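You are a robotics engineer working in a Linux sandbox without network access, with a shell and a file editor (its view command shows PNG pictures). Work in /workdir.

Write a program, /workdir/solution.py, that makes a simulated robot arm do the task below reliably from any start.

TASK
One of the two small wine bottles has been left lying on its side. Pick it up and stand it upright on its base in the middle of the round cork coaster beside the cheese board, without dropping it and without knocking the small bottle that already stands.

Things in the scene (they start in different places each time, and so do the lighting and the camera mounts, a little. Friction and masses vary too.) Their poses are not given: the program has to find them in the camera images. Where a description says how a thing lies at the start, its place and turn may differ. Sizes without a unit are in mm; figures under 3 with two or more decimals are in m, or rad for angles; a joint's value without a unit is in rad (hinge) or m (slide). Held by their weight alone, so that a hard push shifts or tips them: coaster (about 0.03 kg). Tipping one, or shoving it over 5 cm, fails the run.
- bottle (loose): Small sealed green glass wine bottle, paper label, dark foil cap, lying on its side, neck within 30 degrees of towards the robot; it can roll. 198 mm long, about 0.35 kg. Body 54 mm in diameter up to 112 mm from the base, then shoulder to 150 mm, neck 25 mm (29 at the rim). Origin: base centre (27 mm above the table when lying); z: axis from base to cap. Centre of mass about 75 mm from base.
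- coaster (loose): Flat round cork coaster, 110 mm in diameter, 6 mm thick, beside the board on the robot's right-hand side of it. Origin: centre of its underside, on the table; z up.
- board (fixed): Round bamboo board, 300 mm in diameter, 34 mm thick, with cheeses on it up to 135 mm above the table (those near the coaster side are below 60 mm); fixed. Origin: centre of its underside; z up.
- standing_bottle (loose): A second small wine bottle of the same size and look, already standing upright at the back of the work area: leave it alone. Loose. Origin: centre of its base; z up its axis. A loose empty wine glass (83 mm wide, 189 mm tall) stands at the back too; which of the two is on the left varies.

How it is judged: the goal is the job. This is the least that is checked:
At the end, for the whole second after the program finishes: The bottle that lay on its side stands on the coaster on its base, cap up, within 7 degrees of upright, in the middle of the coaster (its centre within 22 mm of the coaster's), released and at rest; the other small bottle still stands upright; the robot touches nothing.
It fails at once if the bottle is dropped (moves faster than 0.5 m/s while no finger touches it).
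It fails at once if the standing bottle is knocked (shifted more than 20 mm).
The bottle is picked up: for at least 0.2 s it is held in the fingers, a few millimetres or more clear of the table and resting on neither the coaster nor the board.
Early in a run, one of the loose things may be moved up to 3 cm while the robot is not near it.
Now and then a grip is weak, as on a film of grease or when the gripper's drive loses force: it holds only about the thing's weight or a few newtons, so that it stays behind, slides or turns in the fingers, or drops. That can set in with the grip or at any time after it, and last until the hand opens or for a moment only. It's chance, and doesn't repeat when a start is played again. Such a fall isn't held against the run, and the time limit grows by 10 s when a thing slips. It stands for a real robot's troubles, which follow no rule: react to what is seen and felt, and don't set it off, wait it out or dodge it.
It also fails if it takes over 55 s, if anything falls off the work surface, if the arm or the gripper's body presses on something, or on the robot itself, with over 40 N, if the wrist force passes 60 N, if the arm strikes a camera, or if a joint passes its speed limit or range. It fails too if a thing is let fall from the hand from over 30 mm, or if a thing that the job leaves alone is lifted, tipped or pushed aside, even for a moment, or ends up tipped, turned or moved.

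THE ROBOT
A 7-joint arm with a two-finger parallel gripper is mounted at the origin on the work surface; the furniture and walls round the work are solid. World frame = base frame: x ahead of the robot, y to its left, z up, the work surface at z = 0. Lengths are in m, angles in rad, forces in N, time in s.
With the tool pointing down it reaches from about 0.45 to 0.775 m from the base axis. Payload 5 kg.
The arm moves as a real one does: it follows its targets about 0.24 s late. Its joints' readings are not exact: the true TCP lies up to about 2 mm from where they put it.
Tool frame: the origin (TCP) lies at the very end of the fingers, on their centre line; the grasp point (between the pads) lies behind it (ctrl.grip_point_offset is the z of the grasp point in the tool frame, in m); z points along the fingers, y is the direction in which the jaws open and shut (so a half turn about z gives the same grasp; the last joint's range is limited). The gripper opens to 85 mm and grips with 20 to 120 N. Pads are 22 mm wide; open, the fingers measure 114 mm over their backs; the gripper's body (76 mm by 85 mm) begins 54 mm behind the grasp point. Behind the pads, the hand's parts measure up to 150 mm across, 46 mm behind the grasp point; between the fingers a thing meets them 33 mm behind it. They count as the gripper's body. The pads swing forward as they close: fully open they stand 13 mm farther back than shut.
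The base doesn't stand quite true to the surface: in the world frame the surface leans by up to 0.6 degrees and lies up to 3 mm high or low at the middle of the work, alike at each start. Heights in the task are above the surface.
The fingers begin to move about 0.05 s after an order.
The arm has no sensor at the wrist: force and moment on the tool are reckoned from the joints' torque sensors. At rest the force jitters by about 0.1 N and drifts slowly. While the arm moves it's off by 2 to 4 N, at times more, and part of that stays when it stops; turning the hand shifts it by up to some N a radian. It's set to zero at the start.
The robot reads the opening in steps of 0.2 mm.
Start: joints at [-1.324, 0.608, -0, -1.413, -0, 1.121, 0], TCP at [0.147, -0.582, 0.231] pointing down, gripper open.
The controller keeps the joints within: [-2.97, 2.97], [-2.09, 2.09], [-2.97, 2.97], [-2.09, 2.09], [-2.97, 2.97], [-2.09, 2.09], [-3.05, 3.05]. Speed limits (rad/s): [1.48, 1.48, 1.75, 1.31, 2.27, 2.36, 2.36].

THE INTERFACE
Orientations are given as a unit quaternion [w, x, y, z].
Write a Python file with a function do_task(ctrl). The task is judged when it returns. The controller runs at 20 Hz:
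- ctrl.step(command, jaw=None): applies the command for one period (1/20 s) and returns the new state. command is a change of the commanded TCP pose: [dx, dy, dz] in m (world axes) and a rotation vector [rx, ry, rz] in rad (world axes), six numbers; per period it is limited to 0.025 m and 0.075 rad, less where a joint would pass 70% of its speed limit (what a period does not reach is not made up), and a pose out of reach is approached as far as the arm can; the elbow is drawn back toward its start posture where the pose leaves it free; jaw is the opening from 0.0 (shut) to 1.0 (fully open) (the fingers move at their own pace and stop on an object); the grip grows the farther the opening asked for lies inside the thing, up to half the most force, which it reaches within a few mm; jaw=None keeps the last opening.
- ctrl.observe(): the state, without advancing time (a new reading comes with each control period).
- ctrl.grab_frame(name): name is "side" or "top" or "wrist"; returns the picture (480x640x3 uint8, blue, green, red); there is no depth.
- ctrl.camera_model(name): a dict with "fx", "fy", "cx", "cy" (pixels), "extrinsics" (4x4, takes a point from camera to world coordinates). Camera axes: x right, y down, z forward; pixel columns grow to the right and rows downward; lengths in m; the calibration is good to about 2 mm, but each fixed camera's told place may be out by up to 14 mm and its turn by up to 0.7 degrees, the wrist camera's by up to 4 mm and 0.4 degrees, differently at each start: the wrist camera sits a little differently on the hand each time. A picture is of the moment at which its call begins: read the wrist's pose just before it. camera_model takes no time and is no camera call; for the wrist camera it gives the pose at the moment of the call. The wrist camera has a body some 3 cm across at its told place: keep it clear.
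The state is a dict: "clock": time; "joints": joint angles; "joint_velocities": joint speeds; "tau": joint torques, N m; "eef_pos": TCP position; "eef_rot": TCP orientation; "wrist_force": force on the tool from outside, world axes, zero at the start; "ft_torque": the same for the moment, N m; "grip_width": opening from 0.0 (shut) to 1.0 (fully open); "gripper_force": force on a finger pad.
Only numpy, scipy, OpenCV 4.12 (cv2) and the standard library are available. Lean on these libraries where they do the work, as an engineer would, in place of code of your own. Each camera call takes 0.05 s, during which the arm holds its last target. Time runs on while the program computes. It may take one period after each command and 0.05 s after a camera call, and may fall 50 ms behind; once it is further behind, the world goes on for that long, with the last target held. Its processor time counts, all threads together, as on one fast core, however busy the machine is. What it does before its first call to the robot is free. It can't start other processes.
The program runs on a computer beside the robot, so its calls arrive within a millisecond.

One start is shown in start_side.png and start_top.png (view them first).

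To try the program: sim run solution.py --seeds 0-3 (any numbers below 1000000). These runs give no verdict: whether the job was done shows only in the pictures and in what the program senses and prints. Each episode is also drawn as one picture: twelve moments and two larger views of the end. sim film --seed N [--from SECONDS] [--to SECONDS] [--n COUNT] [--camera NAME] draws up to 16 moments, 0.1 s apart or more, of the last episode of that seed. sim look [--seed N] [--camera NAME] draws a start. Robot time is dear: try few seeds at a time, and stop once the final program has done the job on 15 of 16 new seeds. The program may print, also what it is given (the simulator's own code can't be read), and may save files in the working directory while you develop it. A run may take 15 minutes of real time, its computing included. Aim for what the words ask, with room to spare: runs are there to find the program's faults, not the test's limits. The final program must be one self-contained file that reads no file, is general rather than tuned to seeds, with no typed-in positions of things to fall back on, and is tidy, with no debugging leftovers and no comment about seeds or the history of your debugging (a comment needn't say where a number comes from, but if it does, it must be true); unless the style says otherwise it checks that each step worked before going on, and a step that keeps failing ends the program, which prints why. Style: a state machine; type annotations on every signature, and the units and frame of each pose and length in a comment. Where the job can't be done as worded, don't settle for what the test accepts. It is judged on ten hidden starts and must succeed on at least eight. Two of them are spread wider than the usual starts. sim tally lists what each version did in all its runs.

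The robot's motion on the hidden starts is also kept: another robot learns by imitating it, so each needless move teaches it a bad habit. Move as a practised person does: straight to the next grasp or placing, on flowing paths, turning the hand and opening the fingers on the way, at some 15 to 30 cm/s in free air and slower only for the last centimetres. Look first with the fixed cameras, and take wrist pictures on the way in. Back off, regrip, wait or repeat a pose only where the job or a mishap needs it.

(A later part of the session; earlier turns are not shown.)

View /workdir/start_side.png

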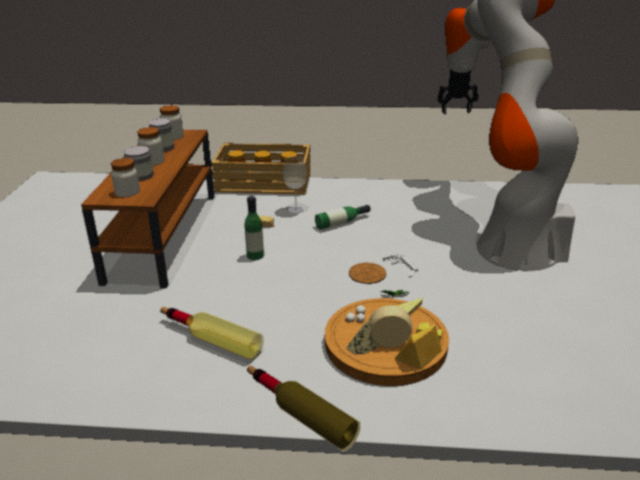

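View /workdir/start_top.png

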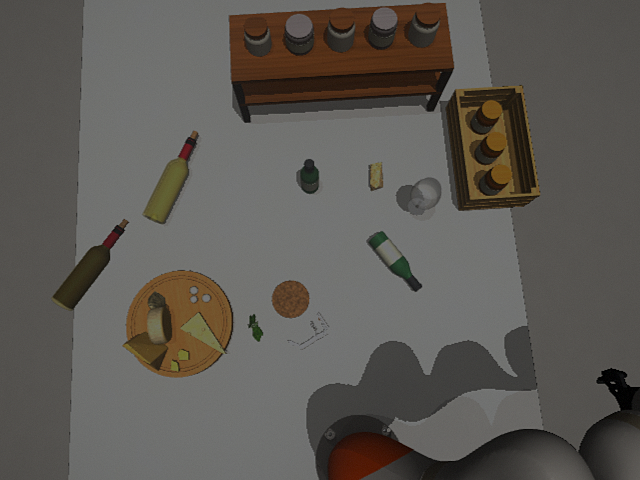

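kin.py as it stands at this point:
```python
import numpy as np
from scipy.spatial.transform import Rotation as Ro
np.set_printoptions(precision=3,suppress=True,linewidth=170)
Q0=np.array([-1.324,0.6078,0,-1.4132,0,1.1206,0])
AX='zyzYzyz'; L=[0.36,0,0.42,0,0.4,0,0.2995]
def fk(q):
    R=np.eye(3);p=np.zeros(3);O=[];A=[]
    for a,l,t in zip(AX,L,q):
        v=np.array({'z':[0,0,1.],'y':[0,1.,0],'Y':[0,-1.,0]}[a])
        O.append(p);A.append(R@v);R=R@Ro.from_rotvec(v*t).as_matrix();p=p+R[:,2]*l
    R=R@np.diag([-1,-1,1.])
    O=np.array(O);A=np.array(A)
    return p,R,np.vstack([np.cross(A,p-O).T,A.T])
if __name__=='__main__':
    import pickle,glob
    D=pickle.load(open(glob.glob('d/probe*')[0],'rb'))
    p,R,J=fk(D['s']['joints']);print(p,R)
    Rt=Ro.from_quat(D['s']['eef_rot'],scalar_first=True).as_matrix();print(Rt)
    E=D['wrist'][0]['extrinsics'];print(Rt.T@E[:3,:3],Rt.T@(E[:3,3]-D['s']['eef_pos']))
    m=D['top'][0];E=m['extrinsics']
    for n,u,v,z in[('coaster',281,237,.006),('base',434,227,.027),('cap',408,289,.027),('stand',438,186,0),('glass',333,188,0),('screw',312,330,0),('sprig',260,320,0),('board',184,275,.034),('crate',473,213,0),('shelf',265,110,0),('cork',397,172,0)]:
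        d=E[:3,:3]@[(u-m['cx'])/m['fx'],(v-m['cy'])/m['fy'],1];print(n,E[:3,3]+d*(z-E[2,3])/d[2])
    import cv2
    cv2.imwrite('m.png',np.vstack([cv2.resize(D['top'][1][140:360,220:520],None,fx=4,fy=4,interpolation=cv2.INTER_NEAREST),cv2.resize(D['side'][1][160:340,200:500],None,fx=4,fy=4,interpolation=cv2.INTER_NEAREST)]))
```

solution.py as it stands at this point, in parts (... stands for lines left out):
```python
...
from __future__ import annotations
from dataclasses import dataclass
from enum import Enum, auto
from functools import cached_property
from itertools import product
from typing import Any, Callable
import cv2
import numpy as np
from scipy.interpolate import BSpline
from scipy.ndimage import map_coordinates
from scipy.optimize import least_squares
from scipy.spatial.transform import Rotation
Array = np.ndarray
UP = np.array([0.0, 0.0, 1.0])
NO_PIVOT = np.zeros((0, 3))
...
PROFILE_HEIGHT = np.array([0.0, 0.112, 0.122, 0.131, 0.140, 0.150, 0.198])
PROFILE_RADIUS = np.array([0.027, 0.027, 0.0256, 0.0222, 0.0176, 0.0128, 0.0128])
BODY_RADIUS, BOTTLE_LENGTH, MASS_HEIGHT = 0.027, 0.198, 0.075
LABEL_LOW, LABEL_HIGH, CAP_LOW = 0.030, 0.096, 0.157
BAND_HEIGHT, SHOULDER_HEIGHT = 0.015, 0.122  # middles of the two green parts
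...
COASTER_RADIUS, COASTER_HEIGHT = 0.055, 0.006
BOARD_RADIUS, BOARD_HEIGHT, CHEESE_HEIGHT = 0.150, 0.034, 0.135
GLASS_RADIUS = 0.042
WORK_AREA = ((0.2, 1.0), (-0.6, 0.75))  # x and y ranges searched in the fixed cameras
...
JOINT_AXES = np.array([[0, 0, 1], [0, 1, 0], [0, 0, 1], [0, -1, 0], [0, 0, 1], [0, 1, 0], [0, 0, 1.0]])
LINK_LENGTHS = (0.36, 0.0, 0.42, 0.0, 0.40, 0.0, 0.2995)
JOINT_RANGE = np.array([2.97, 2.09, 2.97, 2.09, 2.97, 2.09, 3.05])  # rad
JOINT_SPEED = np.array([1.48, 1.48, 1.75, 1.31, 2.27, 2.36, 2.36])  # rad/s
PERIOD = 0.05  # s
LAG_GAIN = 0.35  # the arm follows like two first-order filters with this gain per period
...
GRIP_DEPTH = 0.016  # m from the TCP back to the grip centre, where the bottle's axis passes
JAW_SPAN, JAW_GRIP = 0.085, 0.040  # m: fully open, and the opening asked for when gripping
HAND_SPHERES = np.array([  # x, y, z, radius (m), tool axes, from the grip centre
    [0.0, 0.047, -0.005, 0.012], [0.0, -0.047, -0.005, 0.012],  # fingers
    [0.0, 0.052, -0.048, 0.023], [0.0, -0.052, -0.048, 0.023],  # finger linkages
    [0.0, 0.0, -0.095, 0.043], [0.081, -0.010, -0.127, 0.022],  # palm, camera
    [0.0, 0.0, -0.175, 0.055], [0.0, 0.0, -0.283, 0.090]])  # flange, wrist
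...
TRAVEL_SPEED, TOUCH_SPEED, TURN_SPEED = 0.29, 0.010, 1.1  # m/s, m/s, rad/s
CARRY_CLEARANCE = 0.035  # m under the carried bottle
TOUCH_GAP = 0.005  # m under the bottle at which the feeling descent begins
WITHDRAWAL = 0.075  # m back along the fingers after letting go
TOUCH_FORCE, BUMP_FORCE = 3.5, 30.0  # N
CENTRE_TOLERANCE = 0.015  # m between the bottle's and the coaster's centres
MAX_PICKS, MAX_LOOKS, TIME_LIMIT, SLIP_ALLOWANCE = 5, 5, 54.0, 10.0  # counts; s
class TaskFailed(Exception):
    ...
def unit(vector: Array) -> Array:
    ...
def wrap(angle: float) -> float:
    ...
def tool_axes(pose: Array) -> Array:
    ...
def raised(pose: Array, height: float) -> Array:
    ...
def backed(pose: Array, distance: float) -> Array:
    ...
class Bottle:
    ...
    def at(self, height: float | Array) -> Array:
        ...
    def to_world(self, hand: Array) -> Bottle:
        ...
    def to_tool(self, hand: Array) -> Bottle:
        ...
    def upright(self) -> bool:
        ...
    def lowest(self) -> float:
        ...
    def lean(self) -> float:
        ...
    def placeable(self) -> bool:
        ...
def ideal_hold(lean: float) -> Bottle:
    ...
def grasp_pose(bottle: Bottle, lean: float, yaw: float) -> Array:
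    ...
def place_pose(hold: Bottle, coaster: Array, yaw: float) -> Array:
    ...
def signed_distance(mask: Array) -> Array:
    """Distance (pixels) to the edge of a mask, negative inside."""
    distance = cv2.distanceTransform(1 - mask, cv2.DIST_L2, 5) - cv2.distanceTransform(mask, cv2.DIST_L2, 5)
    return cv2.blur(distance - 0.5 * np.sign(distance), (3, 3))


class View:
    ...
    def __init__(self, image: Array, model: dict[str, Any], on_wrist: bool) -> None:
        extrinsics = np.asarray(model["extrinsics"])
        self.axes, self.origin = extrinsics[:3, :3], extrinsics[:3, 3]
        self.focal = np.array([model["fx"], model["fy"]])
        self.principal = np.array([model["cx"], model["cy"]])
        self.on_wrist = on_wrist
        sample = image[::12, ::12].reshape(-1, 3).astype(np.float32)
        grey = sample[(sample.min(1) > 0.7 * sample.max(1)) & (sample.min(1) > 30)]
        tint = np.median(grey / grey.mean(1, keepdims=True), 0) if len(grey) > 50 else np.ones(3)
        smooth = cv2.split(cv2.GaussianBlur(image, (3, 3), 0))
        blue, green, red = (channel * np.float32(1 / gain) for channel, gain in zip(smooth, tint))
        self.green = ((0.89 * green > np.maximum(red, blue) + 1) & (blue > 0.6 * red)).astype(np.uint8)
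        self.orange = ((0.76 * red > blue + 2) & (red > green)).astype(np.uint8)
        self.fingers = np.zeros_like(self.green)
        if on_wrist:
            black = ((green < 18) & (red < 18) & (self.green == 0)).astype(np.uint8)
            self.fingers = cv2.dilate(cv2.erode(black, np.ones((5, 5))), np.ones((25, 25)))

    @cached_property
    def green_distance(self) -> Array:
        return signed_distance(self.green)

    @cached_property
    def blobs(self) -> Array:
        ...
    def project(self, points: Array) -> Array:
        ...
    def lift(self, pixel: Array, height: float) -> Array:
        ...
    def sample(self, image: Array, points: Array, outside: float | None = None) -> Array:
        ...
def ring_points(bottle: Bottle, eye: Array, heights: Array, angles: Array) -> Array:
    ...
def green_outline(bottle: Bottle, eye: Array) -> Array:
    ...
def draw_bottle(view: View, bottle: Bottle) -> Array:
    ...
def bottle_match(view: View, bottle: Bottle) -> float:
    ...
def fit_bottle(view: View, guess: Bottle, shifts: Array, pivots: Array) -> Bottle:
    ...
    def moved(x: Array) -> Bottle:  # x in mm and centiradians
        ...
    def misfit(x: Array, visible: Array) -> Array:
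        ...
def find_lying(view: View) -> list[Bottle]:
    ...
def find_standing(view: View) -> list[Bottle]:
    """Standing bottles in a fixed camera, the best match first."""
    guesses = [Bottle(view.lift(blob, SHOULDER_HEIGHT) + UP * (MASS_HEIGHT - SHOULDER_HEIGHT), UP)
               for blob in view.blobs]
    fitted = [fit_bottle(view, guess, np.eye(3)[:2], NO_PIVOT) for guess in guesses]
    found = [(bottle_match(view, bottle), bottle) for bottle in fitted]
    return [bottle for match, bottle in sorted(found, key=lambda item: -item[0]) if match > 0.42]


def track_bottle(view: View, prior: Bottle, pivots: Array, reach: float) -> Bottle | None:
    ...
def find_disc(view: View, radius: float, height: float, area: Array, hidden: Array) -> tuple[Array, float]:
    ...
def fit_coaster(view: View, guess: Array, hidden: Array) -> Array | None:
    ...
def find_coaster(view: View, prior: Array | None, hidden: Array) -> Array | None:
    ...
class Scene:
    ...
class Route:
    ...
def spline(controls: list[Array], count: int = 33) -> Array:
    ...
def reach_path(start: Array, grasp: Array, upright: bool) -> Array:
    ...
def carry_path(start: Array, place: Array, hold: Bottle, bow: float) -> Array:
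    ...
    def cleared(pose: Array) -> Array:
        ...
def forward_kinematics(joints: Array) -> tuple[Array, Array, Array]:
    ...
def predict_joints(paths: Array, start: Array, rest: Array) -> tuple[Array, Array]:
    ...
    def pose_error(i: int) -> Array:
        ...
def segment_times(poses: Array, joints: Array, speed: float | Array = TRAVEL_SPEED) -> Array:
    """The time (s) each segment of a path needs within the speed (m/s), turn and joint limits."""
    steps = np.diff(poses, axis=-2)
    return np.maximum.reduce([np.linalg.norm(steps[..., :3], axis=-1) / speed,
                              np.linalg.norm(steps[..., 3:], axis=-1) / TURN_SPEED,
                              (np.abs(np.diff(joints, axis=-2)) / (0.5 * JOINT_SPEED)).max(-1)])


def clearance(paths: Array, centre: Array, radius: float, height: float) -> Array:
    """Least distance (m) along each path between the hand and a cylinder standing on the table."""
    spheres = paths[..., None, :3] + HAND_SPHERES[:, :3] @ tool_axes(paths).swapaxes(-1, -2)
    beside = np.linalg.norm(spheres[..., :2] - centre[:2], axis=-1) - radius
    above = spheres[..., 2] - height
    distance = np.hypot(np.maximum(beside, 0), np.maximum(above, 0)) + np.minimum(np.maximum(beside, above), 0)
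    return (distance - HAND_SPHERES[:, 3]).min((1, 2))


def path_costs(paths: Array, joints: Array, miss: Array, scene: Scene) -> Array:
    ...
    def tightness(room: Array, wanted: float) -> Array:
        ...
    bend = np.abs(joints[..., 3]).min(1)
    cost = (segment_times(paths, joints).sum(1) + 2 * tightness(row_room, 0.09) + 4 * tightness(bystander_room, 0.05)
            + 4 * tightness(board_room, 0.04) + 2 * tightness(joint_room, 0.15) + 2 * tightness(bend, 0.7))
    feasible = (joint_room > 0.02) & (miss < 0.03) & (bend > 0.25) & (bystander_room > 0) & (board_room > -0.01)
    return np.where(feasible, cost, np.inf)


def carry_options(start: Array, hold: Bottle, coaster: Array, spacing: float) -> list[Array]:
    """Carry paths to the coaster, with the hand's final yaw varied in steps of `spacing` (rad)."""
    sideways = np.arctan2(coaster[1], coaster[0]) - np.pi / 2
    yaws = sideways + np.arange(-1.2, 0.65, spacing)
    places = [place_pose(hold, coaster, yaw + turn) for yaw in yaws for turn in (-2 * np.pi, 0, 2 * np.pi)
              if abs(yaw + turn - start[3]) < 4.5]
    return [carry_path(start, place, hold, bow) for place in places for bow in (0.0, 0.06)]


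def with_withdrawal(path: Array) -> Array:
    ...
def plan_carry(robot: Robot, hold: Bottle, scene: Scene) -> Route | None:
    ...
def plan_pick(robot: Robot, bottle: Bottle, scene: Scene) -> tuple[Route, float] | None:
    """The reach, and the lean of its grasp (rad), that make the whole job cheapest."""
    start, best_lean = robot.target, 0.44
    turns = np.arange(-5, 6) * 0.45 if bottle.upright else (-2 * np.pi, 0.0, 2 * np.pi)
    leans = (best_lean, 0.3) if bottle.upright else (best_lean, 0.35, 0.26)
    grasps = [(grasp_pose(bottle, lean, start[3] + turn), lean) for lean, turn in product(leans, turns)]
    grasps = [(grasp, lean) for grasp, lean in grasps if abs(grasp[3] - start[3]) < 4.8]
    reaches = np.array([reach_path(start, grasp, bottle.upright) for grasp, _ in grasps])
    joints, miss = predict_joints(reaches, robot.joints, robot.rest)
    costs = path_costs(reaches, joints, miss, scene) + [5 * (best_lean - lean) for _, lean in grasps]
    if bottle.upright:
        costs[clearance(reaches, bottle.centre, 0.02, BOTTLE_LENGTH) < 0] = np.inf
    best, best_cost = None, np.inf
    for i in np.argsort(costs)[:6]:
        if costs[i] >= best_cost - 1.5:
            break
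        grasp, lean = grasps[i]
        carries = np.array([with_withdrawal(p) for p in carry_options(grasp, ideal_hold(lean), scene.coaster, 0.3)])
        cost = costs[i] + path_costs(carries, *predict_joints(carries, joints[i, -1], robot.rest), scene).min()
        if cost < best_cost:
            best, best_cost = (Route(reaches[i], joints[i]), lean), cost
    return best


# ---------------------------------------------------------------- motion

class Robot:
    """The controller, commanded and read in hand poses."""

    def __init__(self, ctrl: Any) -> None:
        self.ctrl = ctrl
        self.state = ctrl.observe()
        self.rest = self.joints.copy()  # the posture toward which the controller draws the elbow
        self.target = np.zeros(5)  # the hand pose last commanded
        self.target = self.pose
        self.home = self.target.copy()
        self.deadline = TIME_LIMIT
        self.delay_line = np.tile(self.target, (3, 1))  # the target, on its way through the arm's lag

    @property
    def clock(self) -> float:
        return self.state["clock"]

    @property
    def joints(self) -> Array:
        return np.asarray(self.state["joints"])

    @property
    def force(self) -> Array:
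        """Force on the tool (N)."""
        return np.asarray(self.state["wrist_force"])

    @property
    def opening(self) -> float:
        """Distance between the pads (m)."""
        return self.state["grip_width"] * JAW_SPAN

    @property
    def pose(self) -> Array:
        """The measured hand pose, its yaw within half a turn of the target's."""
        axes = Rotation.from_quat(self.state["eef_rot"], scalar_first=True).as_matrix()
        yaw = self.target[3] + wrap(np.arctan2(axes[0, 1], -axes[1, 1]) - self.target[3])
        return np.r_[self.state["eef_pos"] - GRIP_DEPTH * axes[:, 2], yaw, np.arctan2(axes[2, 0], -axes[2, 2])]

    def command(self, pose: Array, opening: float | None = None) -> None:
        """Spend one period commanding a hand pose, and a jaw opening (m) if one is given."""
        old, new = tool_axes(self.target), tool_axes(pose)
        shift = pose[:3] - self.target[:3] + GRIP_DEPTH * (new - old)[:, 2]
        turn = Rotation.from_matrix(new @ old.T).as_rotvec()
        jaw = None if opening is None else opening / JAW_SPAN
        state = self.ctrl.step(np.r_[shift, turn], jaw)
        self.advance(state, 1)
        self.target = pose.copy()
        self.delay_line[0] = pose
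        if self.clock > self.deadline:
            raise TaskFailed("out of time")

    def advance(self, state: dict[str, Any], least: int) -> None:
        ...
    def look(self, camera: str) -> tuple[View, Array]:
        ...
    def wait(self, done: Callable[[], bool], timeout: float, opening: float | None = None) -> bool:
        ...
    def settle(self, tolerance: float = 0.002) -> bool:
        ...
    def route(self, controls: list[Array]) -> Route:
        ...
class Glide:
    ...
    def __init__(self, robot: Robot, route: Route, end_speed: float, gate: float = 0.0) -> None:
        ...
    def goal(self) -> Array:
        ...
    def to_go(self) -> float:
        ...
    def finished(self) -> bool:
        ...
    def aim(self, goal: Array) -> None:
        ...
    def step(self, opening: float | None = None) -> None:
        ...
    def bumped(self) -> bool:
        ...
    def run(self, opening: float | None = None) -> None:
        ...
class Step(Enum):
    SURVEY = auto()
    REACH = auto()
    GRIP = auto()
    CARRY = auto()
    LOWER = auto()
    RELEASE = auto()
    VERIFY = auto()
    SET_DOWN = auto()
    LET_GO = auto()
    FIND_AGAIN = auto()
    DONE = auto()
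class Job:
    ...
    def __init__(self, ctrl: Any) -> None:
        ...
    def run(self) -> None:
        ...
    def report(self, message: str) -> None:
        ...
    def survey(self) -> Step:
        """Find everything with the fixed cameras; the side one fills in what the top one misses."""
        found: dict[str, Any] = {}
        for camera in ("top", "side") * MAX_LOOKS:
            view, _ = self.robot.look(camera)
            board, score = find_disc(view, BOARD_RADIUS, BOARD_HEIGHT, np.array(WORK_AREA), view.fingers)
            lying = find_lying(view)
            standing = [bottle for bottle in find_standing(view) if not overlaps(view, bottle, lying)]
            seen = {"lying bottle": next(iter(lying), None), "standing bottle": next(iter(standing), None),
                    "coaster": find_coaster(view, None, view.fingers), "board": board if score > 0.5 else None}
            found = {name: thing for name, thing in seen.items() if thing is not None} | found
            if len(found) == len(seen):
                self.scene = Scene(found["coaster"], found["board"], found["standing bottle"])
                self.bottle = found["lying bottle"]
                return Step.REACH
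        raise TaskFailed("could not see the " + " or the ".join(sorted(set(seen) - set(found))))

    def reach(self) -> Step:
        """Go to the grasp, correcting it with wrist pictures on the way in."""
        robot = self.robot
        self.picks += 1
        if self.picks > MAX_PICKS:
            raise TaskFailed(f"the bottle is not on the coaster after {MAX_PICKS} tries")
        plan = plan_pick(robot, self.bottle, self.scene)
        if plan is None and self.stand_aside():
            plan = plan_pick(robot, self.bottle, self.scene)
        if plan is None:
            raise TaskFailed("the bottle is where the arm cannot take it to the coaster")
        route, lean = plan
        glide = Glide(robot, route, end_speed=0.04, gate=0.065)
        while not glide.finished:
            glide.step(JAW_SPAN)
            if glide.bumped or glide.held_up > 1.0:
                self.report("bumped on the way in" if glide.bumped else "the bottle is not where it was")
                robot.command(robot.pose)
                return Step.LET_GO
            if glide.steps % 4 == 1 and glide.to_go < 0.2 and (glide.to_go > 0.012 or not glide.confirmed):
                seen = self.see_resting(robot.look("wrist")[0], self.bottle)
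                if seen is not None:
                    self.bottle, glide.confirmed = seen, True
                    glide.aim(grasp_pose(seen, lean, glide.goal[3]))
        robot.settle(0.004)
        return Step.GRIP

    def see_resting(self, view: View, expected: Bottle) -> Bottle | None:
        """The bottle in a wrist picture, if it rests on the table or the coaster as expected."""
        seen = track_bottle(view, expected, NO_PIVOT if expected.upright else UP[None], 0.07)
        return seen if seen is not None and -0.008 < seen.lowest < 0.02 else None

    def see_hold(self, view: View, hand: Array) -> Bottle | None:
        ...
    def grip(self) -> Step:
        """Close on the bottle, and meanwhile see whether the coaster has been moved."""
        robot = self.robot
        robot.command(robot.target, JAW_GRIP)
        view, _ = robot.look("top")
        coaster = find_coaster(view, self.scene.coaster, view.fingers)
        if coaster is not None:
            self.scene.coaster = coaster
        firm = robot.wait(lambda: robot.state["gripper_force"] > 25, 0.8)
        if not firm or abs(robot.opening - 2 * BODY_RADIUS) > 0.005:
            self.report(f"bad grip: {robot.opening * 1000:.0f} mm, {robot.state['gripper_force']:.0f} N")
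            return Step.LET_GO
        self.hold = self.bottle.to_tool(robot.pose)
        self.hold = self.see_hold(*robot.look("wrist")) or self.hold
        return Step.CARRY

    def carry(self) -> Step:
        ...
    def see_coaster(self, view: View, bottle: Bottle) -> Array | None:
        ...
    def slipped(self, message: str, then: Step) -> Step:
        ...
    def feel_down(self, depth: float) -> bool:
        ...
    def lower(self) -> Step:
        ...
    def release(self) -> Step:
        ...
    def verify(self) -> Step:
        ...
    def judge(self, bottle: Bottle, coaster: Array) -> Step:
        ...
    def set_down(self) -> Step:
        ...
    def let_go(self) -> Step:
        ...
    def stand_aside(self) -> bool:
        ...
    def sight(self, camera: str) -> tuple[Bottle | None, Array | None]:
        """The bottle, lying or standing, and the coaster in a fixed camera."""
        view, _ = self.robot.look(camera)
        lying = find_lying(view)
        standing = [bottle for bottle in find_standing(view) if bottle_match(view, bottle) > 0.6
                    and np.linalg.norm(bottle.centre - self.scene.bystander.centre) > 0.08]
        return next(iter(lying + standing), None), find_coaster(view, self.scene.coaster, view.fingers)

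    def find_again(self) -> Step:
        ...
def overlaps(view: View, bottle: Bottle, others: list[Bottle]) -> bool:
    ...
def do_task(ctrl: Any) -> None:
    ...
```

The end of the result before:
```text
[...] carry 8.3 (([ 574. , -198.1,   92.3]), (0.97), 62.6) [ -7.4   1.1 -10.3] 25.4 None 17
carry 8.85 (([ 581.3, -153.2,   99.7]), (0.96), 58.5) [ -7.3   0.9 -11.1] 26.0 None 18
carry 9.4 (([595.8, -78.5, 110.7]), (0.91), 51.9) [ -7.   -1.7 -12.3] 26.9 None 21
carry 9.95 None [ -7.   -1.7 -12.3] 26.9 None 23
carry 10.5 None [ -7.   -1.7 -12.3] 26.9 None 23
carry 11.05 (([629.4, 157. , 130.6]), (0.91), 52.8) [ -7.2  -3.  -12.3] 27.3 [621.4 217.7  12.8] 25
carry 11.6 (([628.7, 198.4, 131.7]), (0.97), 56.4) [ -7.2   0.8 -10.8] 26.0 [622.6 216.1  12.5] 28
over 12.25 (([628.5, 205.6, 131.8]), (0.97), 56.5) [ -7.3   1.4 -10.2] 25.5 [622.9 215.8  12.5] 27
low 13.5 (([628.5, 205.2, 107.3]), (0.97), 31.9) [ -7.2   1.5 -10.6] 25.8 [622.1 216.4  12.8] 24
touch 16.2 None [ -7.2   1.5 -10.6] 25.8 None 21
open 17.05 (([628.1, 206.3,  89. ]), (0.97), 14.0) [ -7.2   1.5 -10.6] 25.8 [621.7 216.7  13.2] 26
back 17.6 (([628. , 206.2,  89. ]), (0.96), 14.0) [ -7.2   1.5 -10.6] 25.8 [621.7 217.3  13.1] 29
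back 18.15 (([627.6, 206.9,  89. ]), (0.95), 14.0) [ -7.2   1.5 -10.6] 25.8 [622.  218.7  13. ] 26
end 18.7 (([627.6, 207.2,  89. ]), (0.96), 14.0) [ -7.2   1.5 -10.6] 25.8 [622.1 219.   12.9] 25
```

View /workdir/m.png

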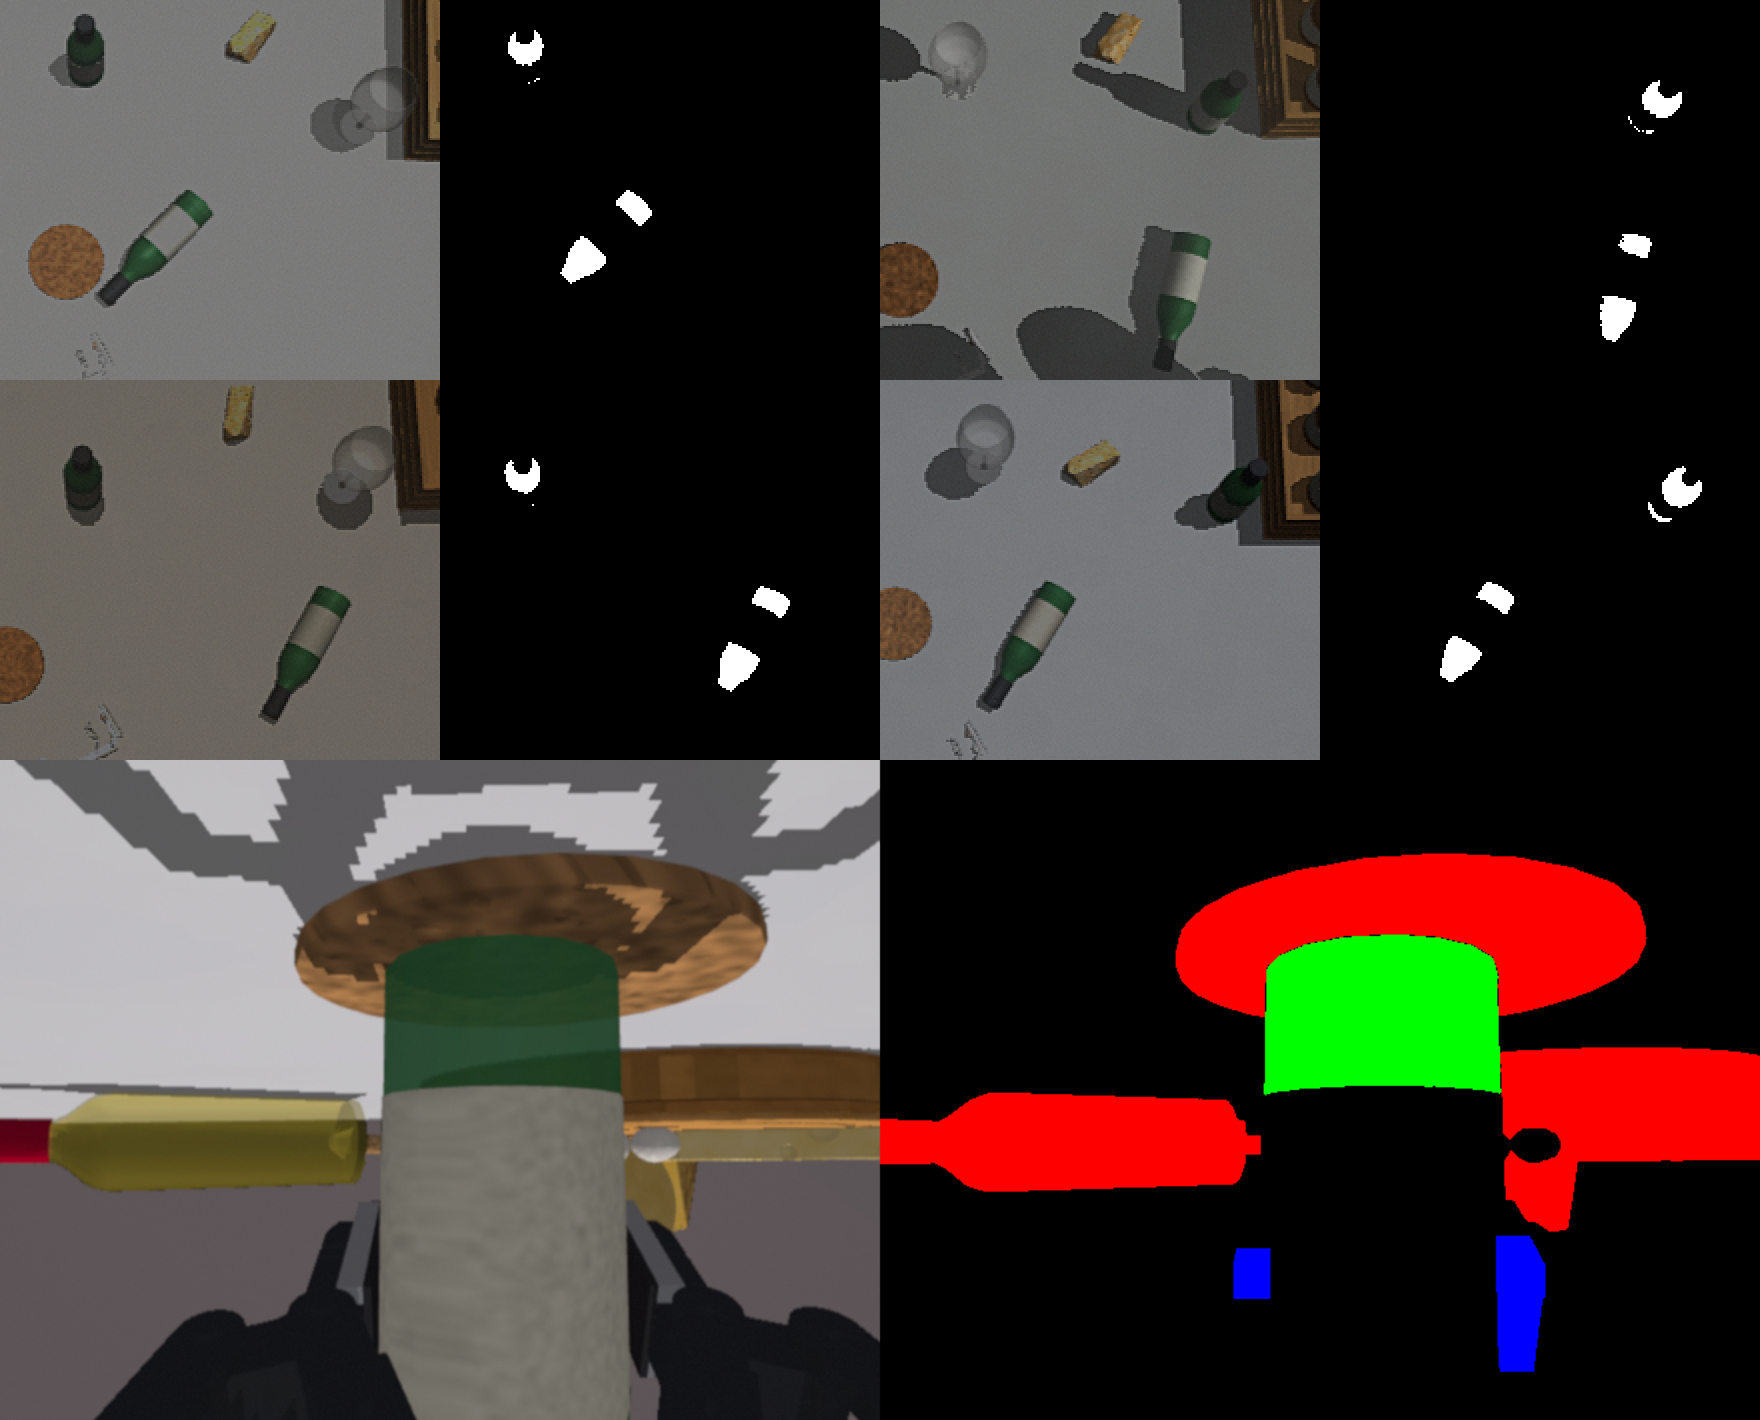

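```bash
cd /workdir; python3 - <<'E'
s=open('solution.py').read()
def rep(a,b):
    global s
    assert s.count(a)==1,(s.count(a),a)
    s=s.replace(a,b)
rep('''    return cv2.blur(distance - 0.5 * np.sign(distance), (3, 3))''','''    return cv2.blur(np.clip(distance - 0.5 * np.sign(distance), -25, 25), (3, 3))''')
rep('"""Distance (pixels) to the edge of a mask, negative inside."""','"""Distance (pixels) to the edge of a mask, negative inside; capped, so that outliers do not pull."""')
rep('''        self.fingers = np.zeros_like(self.green)
        if on_wrist:
            black = ((green < 18) & (red < 18) & (self.green == 0)).astype(np.uint8)
            self.fingers = cv2.dilate(cv2.erode(black, np.ones((5, 5))), np.ones((25, 25)))
''','''        self.fingers = np.zeros_like(self.green)

    def mask_fingers(self, hand: Array, opening: float) -> None:
        """Mark the pixels that the fingers may hide, at a hand pose and jaw opening (m)."""
        inner, tip = opening / 2 - 0.005, GRIP_DEPTH + 0.003 - 0.013 * (opening / JAW_SPAN) ** 2
        corners = np.array([*product((-0.015, 0.015), (inner, inner + 0.02), (tip,)),
                            *product((-0.022, 0.022), (inner, 0.085), (-0.055,))])  # m, tool axes
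        for side in (1, -1):
            pixels = self.project(hand[:3] + (corners * [1, side, 1]) @ tool_axes(hand).T)
            cv2.fillConvexPoly(self.fingers, cv2.convexHull(pixels.astype(np.int32)), 1)
''')
rep('''    guesses = [Bottle(view.lift(blob, SHOULDER_HEIGHT) + UP * (MASS_HEIGHT - SHOULDER_HEIGHT), UP)
               for blob in view.blobs]
''','''    seen_height = 0.112  # m: the middle of what shows of the shoulder from above
    guesses = [Bottle(view.lift(blob, seen_height) + UP * (MASS_HEIGHT - seen_height), UP) for blob in view.blobs]
''')
rep("if match > 0.42]","if match > 0.54]")
a=s.index("def clearance(");b=s.index("def carry_options")
s=s[:a]+'''def clearance(paths: Array, centre: Array, radius: float, height: float, inside: bool = False) -> Array:
    """Distances (b, n), in m, of the hand from a cylinder standing on the table, or from a ring round it."""
    spheres = paths[..., None, :3] + HAND_SPHERES[:, :3] @ tool_axes(paths).swapaxes(-1, -2)
    beside = (np.linalg.norm(spheres[..., :2] - centre[:2], axis=-1) - radius) * (-1 if inside else 1)
    above = spheres[..., 2] - height
    distance = np.hypot(np.maximum(beside, 0), np.maximum(above, 0)) + np.minimum(np.maximum(beside, above), 0)
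    return (distance - HAND_SPHERES[:, 3]).min(-1)


def path_costs(paths: Array, joints: Array, miss: Array, scene: Scene) -> Array:
    """Each path's duration (s) plus penalties for tight places; infinite if the arm cannot follow it."""
    def tightness(room: Array, wanted: float) -> Array:
        return np.maximum(1 - room / wanted, 0) ** 2

    # The wine glass is not located: the hand shuns the whole ring on which the back row stands.
    row_radius = np.linalg.norm(scene.bystander.centre[:2]) - GLASS_RADIUS
    row_room = clearance(paths, np.zeros(2), row_radius, BOTTLE_LENGTH, inside=True)
    bystander_room = clearance(paths, scene.bystander.centre, BODY_RADIUS, BOTTLE_LENGTH).min(1)
    board_room = np.minimum(clearance(paths, scene.board, BOARD_RADIUS, BOARD_HEIGHT),
                            clearance(paths, scene.board, BOARD_RADIUS - 0.02, CHEESE_HEIGHT)).min(1)
    joint_room = (JOINT_RANGE - np.abs(joints)).min((1, 2))
    bend = np.abs(joints[..., 3]).min(1)
    cost = (segment_times(paths, joints).sum(1) + 4 * tightness(row_room, 0.14).mean(1)
            + 4 * tightness(bystander_room, 0.05) + 4 * tightness(board_room, 0.04)
            + 2 * tightness(joint_room, 0.15) + 2 * tightness(bend, 0.7))
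    feasible = (joint_room > 0.02) & (miss < 0.03) & (bend > 0.25) & (bystander_room > 0) & (board_room > -0.01)
    return np.where(feasible, cost, np.inf)


'''+s[b:]
rep("costs[clearance(reaches, bottle.centre, 0.02, BOTTLE_LENGTH) < 0]","costs[clearance(reaches, bottle.centre, 0.02, BOTTLE_LENGTH).min(1) < 0]")
rep('''        self.delay_line = np.tile(self.target, (3, 1))  # the target, on its way through the arm's lag
''','''        self.side_shift = np.zeros(3)  # m by which the side camera is moved to agree with the top one
        # The controller's TCP target, then the same after each stage of the arm's lag.
        self.delay_line = np.tile(self.tcp, (3, 1, 1))
''')
rep('''    @property
    def pose(self) -> Array:''','''    @property
    def tcp(self) -> Array:
        """The measured TCP as [tool axes | position (m)], 3 by 4."""
        return np.c_[Rotation.from_quat(self.state["eef_rot"], scalar_first=True).as_matrix(), self.state["eef_pos"]]

    @property
    def pose(self) -> Array:''')
rep('''        axes = Rotation.from_quat(self.state["eef_rot"], scalar_first=True).as_matrix()
        yaw''','''        axes = self.tcp[:, :3]
        yaw''')
a=s.index("        old, new = tool_axes(self.target)");b=s.index("    def wait(")
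s=s[:a]+'''        axes = tool_axes(pose)
        old, new = self.delay_line[0], np.c_[axes, pose[:3] + GRIP_DEPTH * axes[:, 2]]
        change = np.r_[new[:, 3] - old[:, 3], Rotation.from_matrix(axes @ old[:, :3].T).as_rotvec()]
        state = self.ctrl.step(change, None if opening is None else opening / JAW_SPAN)
        self.advance(state)
        self.target, self.delay_line[0] = pose.copy(), new
        self.write_off_shortfall()
        if self.clock > self.deadline:
            raise TaskFailed("out of time")

    def advance(self, state: dict[str, Any]) -> None:
        """Take in a new reading, and run the model of the arm's lag up to its time."""
        for _ in range(round((state["clock"] - self.clock) / PERIOD)):
            for stage in (1, 2):
                self.delay_line[stage] += LAG_GAIN * (self.delay_line[stage - 1] - self.delay_line[stage])
        self.state = state

    def write_off_shortfall(self) -> None:
        """Note motion that the controller left out, so that the next command asks for it again."""
        measured, expected = self.tcp, self.delay_line[2]
        shift = measured[:, 3] - expected[:, 3]
        turn = Rotation.from_matrix(measured[:, :3] @ expected[:, :3].T)
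        if np.linalg.norm(shift) > 0.008 or turn.magnitude() > 0.035:
            self.delay_line[..., 3] += 0.3 * shift
            self.delay_line[..., :3] = (turn ** 0.3).as_matrix() @ self.delay_line[..., :3]

    def look(self, camera: str) -> tuple[View, Array]:
        """A picture, and the hand pose at which it was taken."""
        self.advance(self.ctrl.observe())
        hand, model = self.pose, self.ctrl.camera_model(camera)
        view = View(self.ctrl.grab_frame(camera), model, camera == "wrist")
        if camera == "wrist":
            view.mask_fingers(hand, self.opening)
        if camera == "side":
            view.origin = view.origin + self.side_shift
        return view, hand

'''+s[b:]
rep('''        found: dict[str, Any] = {}
        for camera in ("top", "side") * MAX_LOOKS:
            view, _ = self.robot.look(camera)
''','''        robot = self.robot
        found: dict[str, Any] = {}
        top, side = robot.look("top")[0], robot.look("side")[0]
        coasters = [find_coaster(view, None, view.fingers) for view in (top, side)]
        if all(coaster is not None for coaster in coasters):
            robot.side_shift = coasters[0] - coasters[1]
        for camera in (None, *("side", "top") * MAX_LOOKS):
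            view = top if camera is None else robot.look(camera)[0]
''')
rep("if bottle_match(view, bottle) > 0.6\n                    and np.linalg.norm(bottle.centre - self.scene.bystander.centre) > 0.08]","if np.linalg.norm(bottle.centre - self.scene.bystander.centre) > 0.08]")
rep("standing = [bottle for bottle in find_standing(view) if np","standing = [bottle for bottle in find_standing(view)\n                    if np")
rep("-0.008 < seen.lowest < 0.02","-0.01 < seen.lowest < 0.022")
open('solution.py','w').write(s)
t=open('tv.py').read()
t=t.replace(";c=None\n",";c=None;v.mask_fingers(hand,s['grip_width']*.085)\n    if tag in('pre','touch'):cv2.imwrite(tag+'.png',im//2+np.dstack([v.fingers*90]*3))\n")
open('tv.py','w').write(t)
E
OMP_NUM_THREADS=1 python3 tv.py | sed 's/np.float64//g;s/array//g;s/np\.//g' | cut -c1-200
python3 -c "
import cv2,numpy as np;cv2.imwrite('m.png',np.hstack([cv2.imread('pre.png'),cv2.imread('touch.png')]))"
cat > tp.py <<'E'
import solution as S,numpy as np,time,types
from kin import Q0
np.set_printoptions(precision=2,suppress=True,linewidth=170)
rng=np.random.default_rng(0)
for i in range(30):
    r=types.SimpleNamespace(target=np.array([.1466,-.5818,.2473,-1.324,0]),joints=Q0,rest=Q0)
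    b=np.array([rng.uniform(.45,.68),rng.uniform(-.28,.08),.027]);y=np.arctan2(b[1],b[0])+rng.uniform(-.7,.7)*(1 if i<20 else 4.5)
    B=S.Bottle(b,-np.array([np.cos(y),np.sin(y),0]));c=np.array([rng.uniform(.44,.66),rng.uniform(.1,.28),.006])
    sc=S.Scene(c,np.array([.5,c[1]+.28,.034]),S.Bottle(np.array([.8,.13,.075]),S.UP))
    t=time.process_time();p=S.plan_pick(r,B,sc);t1=time.process_time()
    if p is None:print(b,round(np.degrees(y)),c,'NONE');continue
    r.target=p[0].poses[-1];r.joints=p[0].joints[-1];q=S.plan_carry(r,S.ideal_hold(p[1]),sc);t2=time.process_time()
    print(b[:2],round(np.degrees(y)),c[:2],p[1],'yaw',np.degrees(q.poses[-1,3]).round(),'bow',(q.poses[16,0]-(q.poses[0,0]+q.poses[-1,0])/2).round(2),'T',S.segment_times(p[0].poses,p[0].joints).sum().round(1),S.segment_times(q.poses,q.joints).sum().round(1),np.degrees(np.maximum(abs(p[0].joints).max(0),abs(q.joints).max(0))).round(),int((t1-t)*1e3),int((t2-t1)*1e3))
E
OMP_NUM_THREADS=1 python3 tp.py
```

View /workdir/m.png

```text
topstart L [(([ 583.4, -207.4]), (0.86)), (([ 600. , -215.7]), (0.68))] S [(([ 784.1, -252.6]), (0.78), False), (([ 784.1, -252.8]), (0.77), False)] C [631.2 213.2] 0.99 B [515.  497.1] 0.97 85
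sidestart L [(([ 572.4, -167.5]), (0.79)), (([ 587.2, -180. ]), (0.72))] S [(([ 767.8, -200.7]), (0.73), False), (([ 767.9, -200.6]), (0.71), False)] C [615.1 244.1] 0.98 B [504.3 529.3] 0.9 81
topover L [] S [(([ 784.1, -252.9]), (0.77), False), (([ 783.8, -252.8]), (0.76), False), (([659.8, 210.6]), (0.54), False)] C None 0.6 B [515.  497.1] 0.97 46
sideover L [] S [(([632.8, 155.6]), (0.87), False), (([632.8, 155.7]), (0.87), False), (([ 768. , -200.8]), (0.71), False)] C [614.9 244.2] 0.98 B [504.3 529.3] 0.91 56
topend L [] S [(([641.7, 205.6]), (0.76), False), (([ 785. , -253.3]), (0.71), False)] C None 0.61 B [515.  497.1] 0.97 35
sideend L [] S [(([622.5, 229.3]), (0.77), False), (([ 768.4, -201.9]), (0.71), False), (([622.1, 237.5]), (0.67), False)] C [615.2 244.2] 0.68 B [504.3 529.3] 0.91 51
1 L [(([ 583.4, -207.4]), (0.86)), (([ 600. , -215.7]), (0.68))] S [(([ 784.1, -252.6]), (0.78), False), (([ 784.1, -252.8]), (0.77), False)] C [631.2 213.2] 0.99 B [515.  497.1] 0.97 78
2 L [(([657.3,   3.9]), (0.9)), (([671.7,  14.6]), (0.64))] S [(([829.9, 180.2]), (0.77), False), (([829.7, 181. ]), (0.76), False)] C [552.2 170. ] 0.99 B [525.7 475.7] 0.98 71
3 L [(([ 509.8, -175.6]), (0.81)), (([ 525.7, -180. ]), (0.63))] S [(([ 789.7, -233.9]), (0.73), False), (([ 789.3, -234.3]), (0.7), False)] C [578.2 251.2] 0.99 B [472.1 540. ] 0.96 69
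4 L [(([ 625.9, -193.3]), (0.84)), (([ 643.5, -198.3]), (0.66))] S [(([800.6, 147.3]), (0.72), False), (([800.7, 147.3]), (0.71), False)] C [473.6 202.8] 0.99 B [504.3 497.1] 0.97 69
5 L [(([565.4, -62.8]), (0.84)), (([582.1, -67.3]), (0.66))] S [(([789. , 112.2]), (0.8), False), (([788.4, 113. ]), (0.78), False)] C [565.3 146.7] 0.99 B [493.6 465. ] 0.89 70
6 L [(([ 612.9, -120.8]), (0.81)), (([ 628.8, -128.7]), (0.65))] S [(([ 719.6, -228.9]), (0.74), False)] C [492.8 207.5] 0.99 B [461.4 540. ] 0.87 78
9 L [(([ 565.7, -192.5]), (0.79)), (([ 579.1, -204.3]), (0.64))] S [(([819.2, 179.7]), (0.7), False), (([818.3, 179.7]), (0.67), False)] C [570.9 184.1] 0.99 B [493.6 550.7] 0.97 71
10 L [(([465.8, -87.4]), (0.85)), (([479.1, -98.9]), (0.64))] S [(([761.1, 129.6]), (0.76), False), (([761.1, 129.6]), (0.76), False)] C [486.1 183.8] 0.99 B [525.7 443.6] 0.97 69
11 L [(([516.6,  67.7]), (0.8)), (([533.3,  66.1]), (0.62))] S [(([ 742.9, -228.3]), (0.72), False), (([ 743.1, -228.4]), (0.72), False)] C [468.7 208.9] 0.99 B [482.9 561.4] 0.97 68
12 L [(([664.6,   8.7]), (0.82)), (([683.5,   6.9]), (0.67))] S [(([ 793.5, -297. ]), (0.71), False), (([ 793.5, -296.8]), (0.7), False)] C [528.4 160.9] 1.0 B [568.6 432.9] 0.97 71
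13 L [(([536.9, -72.1]), (0.88)), (([550.5, -62.6]), (0.62))] S [(([749.9, 150.2]), (0.79), False), (([750. , 150.2]), (0.79), False)] C [533.6 266.8] 0.99 B [440.  572.1] 0.96 69
14 L [(([559.5,   3.5]), (0.81)), (([572.8,  -9.6]), (0.65))] S [(([827.8, 113.3]), (0.6), False)] C [529.9 146.7] 0.98 B [472.1 529.3] 0.88 65
15 L [(([513.8, -49.6]), (0.83)), (([530.9, -48.8]), (0.63))] S [(([ 730.3, -246.2]), (0.75), False), (([ 730.2, -246.7]), (0.74), False)] C [634.6 127.5] 0.99 B [515.  497.1] 0.91 69
16 L [(([ 526.8, -207.4]), (0.81)), (([ 542.4, -216.7]), (0.65))] S [] C [497.4 234.8] 1.0 B [504.3 540. ] 0.91 62
17 L [(([603.4, -74.9]), (0.79))] S [(([841.1, 148.2]), (0.74), False), (([841. , 147.7]), (0.73), False)] C [630.  182.2] 0.99 B [504.3 475.7] 0.97 70
18 L [(([506.6, -85.8]), (0.81)), (([522.6, -91.9]), (0.63))] S [(([752.8,  90.6]), (0.75), False), (([752.8,  90.6]), (0.75), False)] C [524.7 253.1] 0.98 B [482.9 550.7] 0.96 71
19 L [(([ 488.2, -195.5]), (0.72))] S [(([ 744.3, -244.2]), (0.65), False)] C [503.5 212.5] 0.99 B [472.1 572.1] 0.96 62
20 L [(([538.7,  18.3]), (0.78))] S [(([ 732. , -273.8]), (0.73), False), (([ 732. , -273.6]), (0.73), False)] C [557.5 222.2] 0.98 B [515.  475.7] 0.98 68
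app 0.7 None [-229.  -500.7  210.4] 1.1 None 11
app 1.35 None [-125.5 -419.8  178.1] 6.0 None 10
app 2.0 None [ -35.1 -268.7  151.3] 13.4 None 17
app 2.65 (([ 572.8, -201.5,   31.4]), (0.95), 4.4) [ -27.9 -106.6  114.8] 20.4 None 19
app 3.3 (([ 573.1, -204.2,   30.1]), (0.96), 3.1) [-46.9 -11.5  86.1] 24.5 None 16
pre 3.95 (([ 573. , -204.5,   30.2]), (0.96), 3.2) [-50.8   0.3  81.1] 25.0 None 25
down 4.6 (([ 573.1, -204.6,   30.6]), (0.96), 3.6) [-40.6   0.2  58.9] 25.0 None 16
down 5.25 (([ 573.2, -204.7,   31.1]), (0.96), 4.1) [-13.1  -0.7   0.4] 25.0 None 17
at 5.8 (([ 573.2, -204.6,   31.7]), (0.97), 4.7) [ -7.8  -0.9 -10.6] 25.0 None 15
grip 6.85 (([ 573. , -206.6,   31.6]), (0.97), 4.3) [ -7.4   1.  -10.3] 25.3 None 18
lift 7.3 (([ 572.6, -206.5,   40.8]), (0.97), 13.2) [ -7.4   1.  -10.4] 25.4 None 15
lift 7.75 (([ 572.9, -206.7,   77.8]), (0.97), 50.4) [ -7.5   1.1 -10.2] 25.3 None 16
carry 8.3 (([ 574. , -198.1,   92.3]), (0.97), 62.6) [ -7.4   1.1 -10.3] 25.4 None 15
carry 8.85 (([ 581.3, -153.2,   99.7]), (0.96), 58.5) [ -7.3   0.9 -11.1] 26.0 None 16
carry 9.4 (([595.8, -78.5, 110.7]), (0.91), 51.9) [ -7.   -1.7 -12.3] 26.9 None 18
carry 9.95 None [ -7.   -1.7 -12.3] 26.9 None 17
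carry 10.5 None [ -7.   -1.7 -12.3] 26.9 None 20
carry 11.05 (([629.4, 157. , 130.6]), (0.91), 52.8) [ -7.2  -3.  -12.3] 27.3 [621.4 217.7  12.8] 23
carry 11.6 (([628.7, 198.4, 131.7]), (0.97), 56.4) [ -7.2   0.8 -10.8] 26.0 [622.6 216.1  12.5] 25
over 12.25 (([628.5, 205.6, 131.8]), (0.97), 56.5) [ -7.3   1.4 -10.2] 25.5 [622.9 215.8  12.5] 22
low 13.5 (([628.5, 205.2, 107.3]), (0.97), 31.9) [ -7.2   1.5 -10.6] 25.8 [622.1 216.4  12.8] 21
touch 16.2 (([628.6, 206.9,  88.7]), (0.98), 13.4) [-7.5  1.4 -9.6] 24.2 [621.8 216.5  12.9] 32
open 17.05 (([628.1, 206.3,  89. ]), (0.97), 14.0) [-7.5  1.4 -9.6] 24.2 [621.7 216.7  13.2] 22
back 17.6 (([628. , 206.2,  89. ]), (0.96), 14.0) [-7.5  1.4 -9.6] 24.2 [621.7 217.3  13.1] 23
back 18.15 (([627.6, 206.9,  89. ]), (0.95), 14.0) [-7.5  1.4 -9.6] 24.2 [622.  218.7  13. ] 22
end 18.7 (([627.6, 207.2,  89. ]), (0.96), 14.0) [-7.5  1.4 -9.6] 24.2 [622.1 219.1  12.9] 22
[ 0.6  -0.18] -54 [0.44 0.25] 0.44 yaw -70.0 bow -0.0 T 2.5 1.7 [ 76.  66.  32. 107.  35.  64.  72.] 23 12
[ 0.66 -0.06] 13 [0.56 0.27] 0.44 yaw -90.0 bow -0.06 T 2.9 2.3 [ 76.  68.  33. 110.  50.  68.  53.] 36 16
[ 0.64 -0.28] 5 [0.45 0.23] 0.44 yaw -71.0 bow -0.06 T 2.4 2.1 [76. 65. 28. 98. 39. 70. 42.] 34 14
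[0.49 0.03 0.03] 7 [0.51 0.18 0.01] NONE
[ 0.46 -0.24] -14 [0.58 0.21] 0.26 yaw -96.0 bow -0.06 T 2.1 2.1 [ 76.  75.  35. 115.  53.  67.  45.] 24 14
[0.54 0.08 0.03] 47 [0.59 0.22 0.01] NONE
[ 0.61 -0.14] -42 [0.6  0.19] 0.44 yaw -98.0 bow -0.06 T 2.6 1.8 [ 76.  69.  34. 109.  48.  64.  65.] 21 12
[ 0.52 -0.11] 20 [0.65 0.16] 0.26 yaw -110.0 bow -0.06 T 2.5 2.6 [ 76.  76.  37. 114.  61.  75.  50.] 27 17
[ 0.58 -0.16] -8 [0.51 0.17] 0.44 yaw -80.0 bow -0.06 T 2.5 2.0 [ 76.  66.  26. 111.  41.  68.  43.] 24 14
[ 0.65 -0.2 ] -7 [0.46 0.25] 0.44 yaw -70.0 bow -0.06 T 2.6 1.9 [ 76.  66.  29. 103.  38.  68.  44.] 34 14
[ 0.63 -0.19] 13 [0.45 0.16] 0.44 yaw -70.0 bow -0.06 T 2.6 2.1 [ 76.  64.  30. 104.  35.  73.  39.] 37 16
[ 0.48 -0.12] 10 [0.49 0.11] 0.26 yaw -86.0 bow -0.06 T 2.4 2.2 [ 76.  71.  27. 117.  43.  75.  37.] 16 16
[ 0.54 -0.21] -54 [0.57 0.15] 0.44 yaw -92.0 bow -0.06 T 2.4 1.7 [ 76.  68.  31. 111.  43.  64.  70.] 21 12
[ 0.6  -0.21] 16 [0.52 0.12] 0.44 yaw -86.0 bow -0.06 T 2.5 2.4 [ 76.  65.  33. 105.  42.  74.  42.] 38 17
[0.59 0.05] 0 [0.65 0.19] 0.26 yaw -108.0 bow -0.06 T 3.1 2.3 [ 76.  78.  41. 116.  57.  69.  56.] 25 15
[ 0.55 -0.06] 34 [0.65 0.18] 0.26 yaw -117.0 bow -0.06 T 2.7 2.9 [ 76.  78.  44. 114.  71.  76.  52.] 28 18
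[ 0.62 -0.1 ] -7 [0.61 0.17] 0.44 yaw -100.0 bow -0.06 T 2.8 2.2 [ 76.  68.  31. 111.  51.  66.  54.] 33 14
[ 0.62 -0.02] 32 [0.47 0.23] 0.44 yaw -72.0 bow -0.06 T 3.0 2.4 [ 76.  65.  35. 115.  40.  71.  43.] 38 17
[0.66 0.07] -33 [0.63 0.28] 0.44 yaw -101.0 bow -0.06 T 3.3 1.9 [ 76.  73.  42. 115.  47.  64.  82.] 30 12
[ 0.67 -0.23] 19 [0.64 0.25] 0.44 yaw -103.0 bow -0.06 T 2.6 2.6 [76. 70. 36. 99. 55. 74. 58.] 38 17
[ 0.56 -0.2 ] 90 [0.64 0.15] 0.44 yaw 257.0 bow 0.0 T 3.0 3.3 [ 76.  71.  47. 111. 135.  65. 131.] 43 21
[ 0.57 -0.12] 144 [0.45 0.23] 0.44 yaw -71.0 bow -0.0 T 3.8 4.0 [ 78.  74.  50. 104.  42.  89. 141.] 40 19
[ 0.59 -0.27] 55 [0.44 0.24] 0.44 yaw -62.0 bow -0.06 T 2.5 2.7 [ 76.  67.  42. 101.  34.  78.  83.] 40 19
[0.57 0.05] -151 [0.63 0.11] 0.35 yaw -106.0 bow 0.0 T 3.3 2.2 [ 76.  77.  47. 113.  36.  73. 160.] 34 13
[ 0.53 -0.13] 155 [0.56 0.15] 0.44 yaw -101.0 bow -0.06 T 4.0 4.5 [ 81.  72.  52. 106.  57.  87. 148.] 40 19
[0.51 0.04 0.03] -94 [0.47 0.15 0.01] NONE
[ 0.58 -0.08] 104 [0.56 0.15] 0.44 yaw -101.0 bow -0.06 T 3.2 3.8 [ 76.  70.  49. 109.  56.  82. 107.] 46 22
[0.54 0.01] 47 [0.65 0.17] 0.26 yaw -119.0 bow -0.06 T 2.9 3.1 [ 76.  78.  43. 118.  71.  78.  52.] 18 21
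[ 0.58 -0.07] 119 [0.47 0.17] 0.44 yaw -78.0 bow -0.06 T 3.5 3.8 [ 76.  71.  50. 109.  43.  82. 117.] 46 22
[ 0.66 -0.26] 95 [0.53 0.25] 0.44 yaw -91.0 bow -0.06 T 3.3 4.0 [ 76.  81.  43.  96.  55.  84. 118.] 46 22
```

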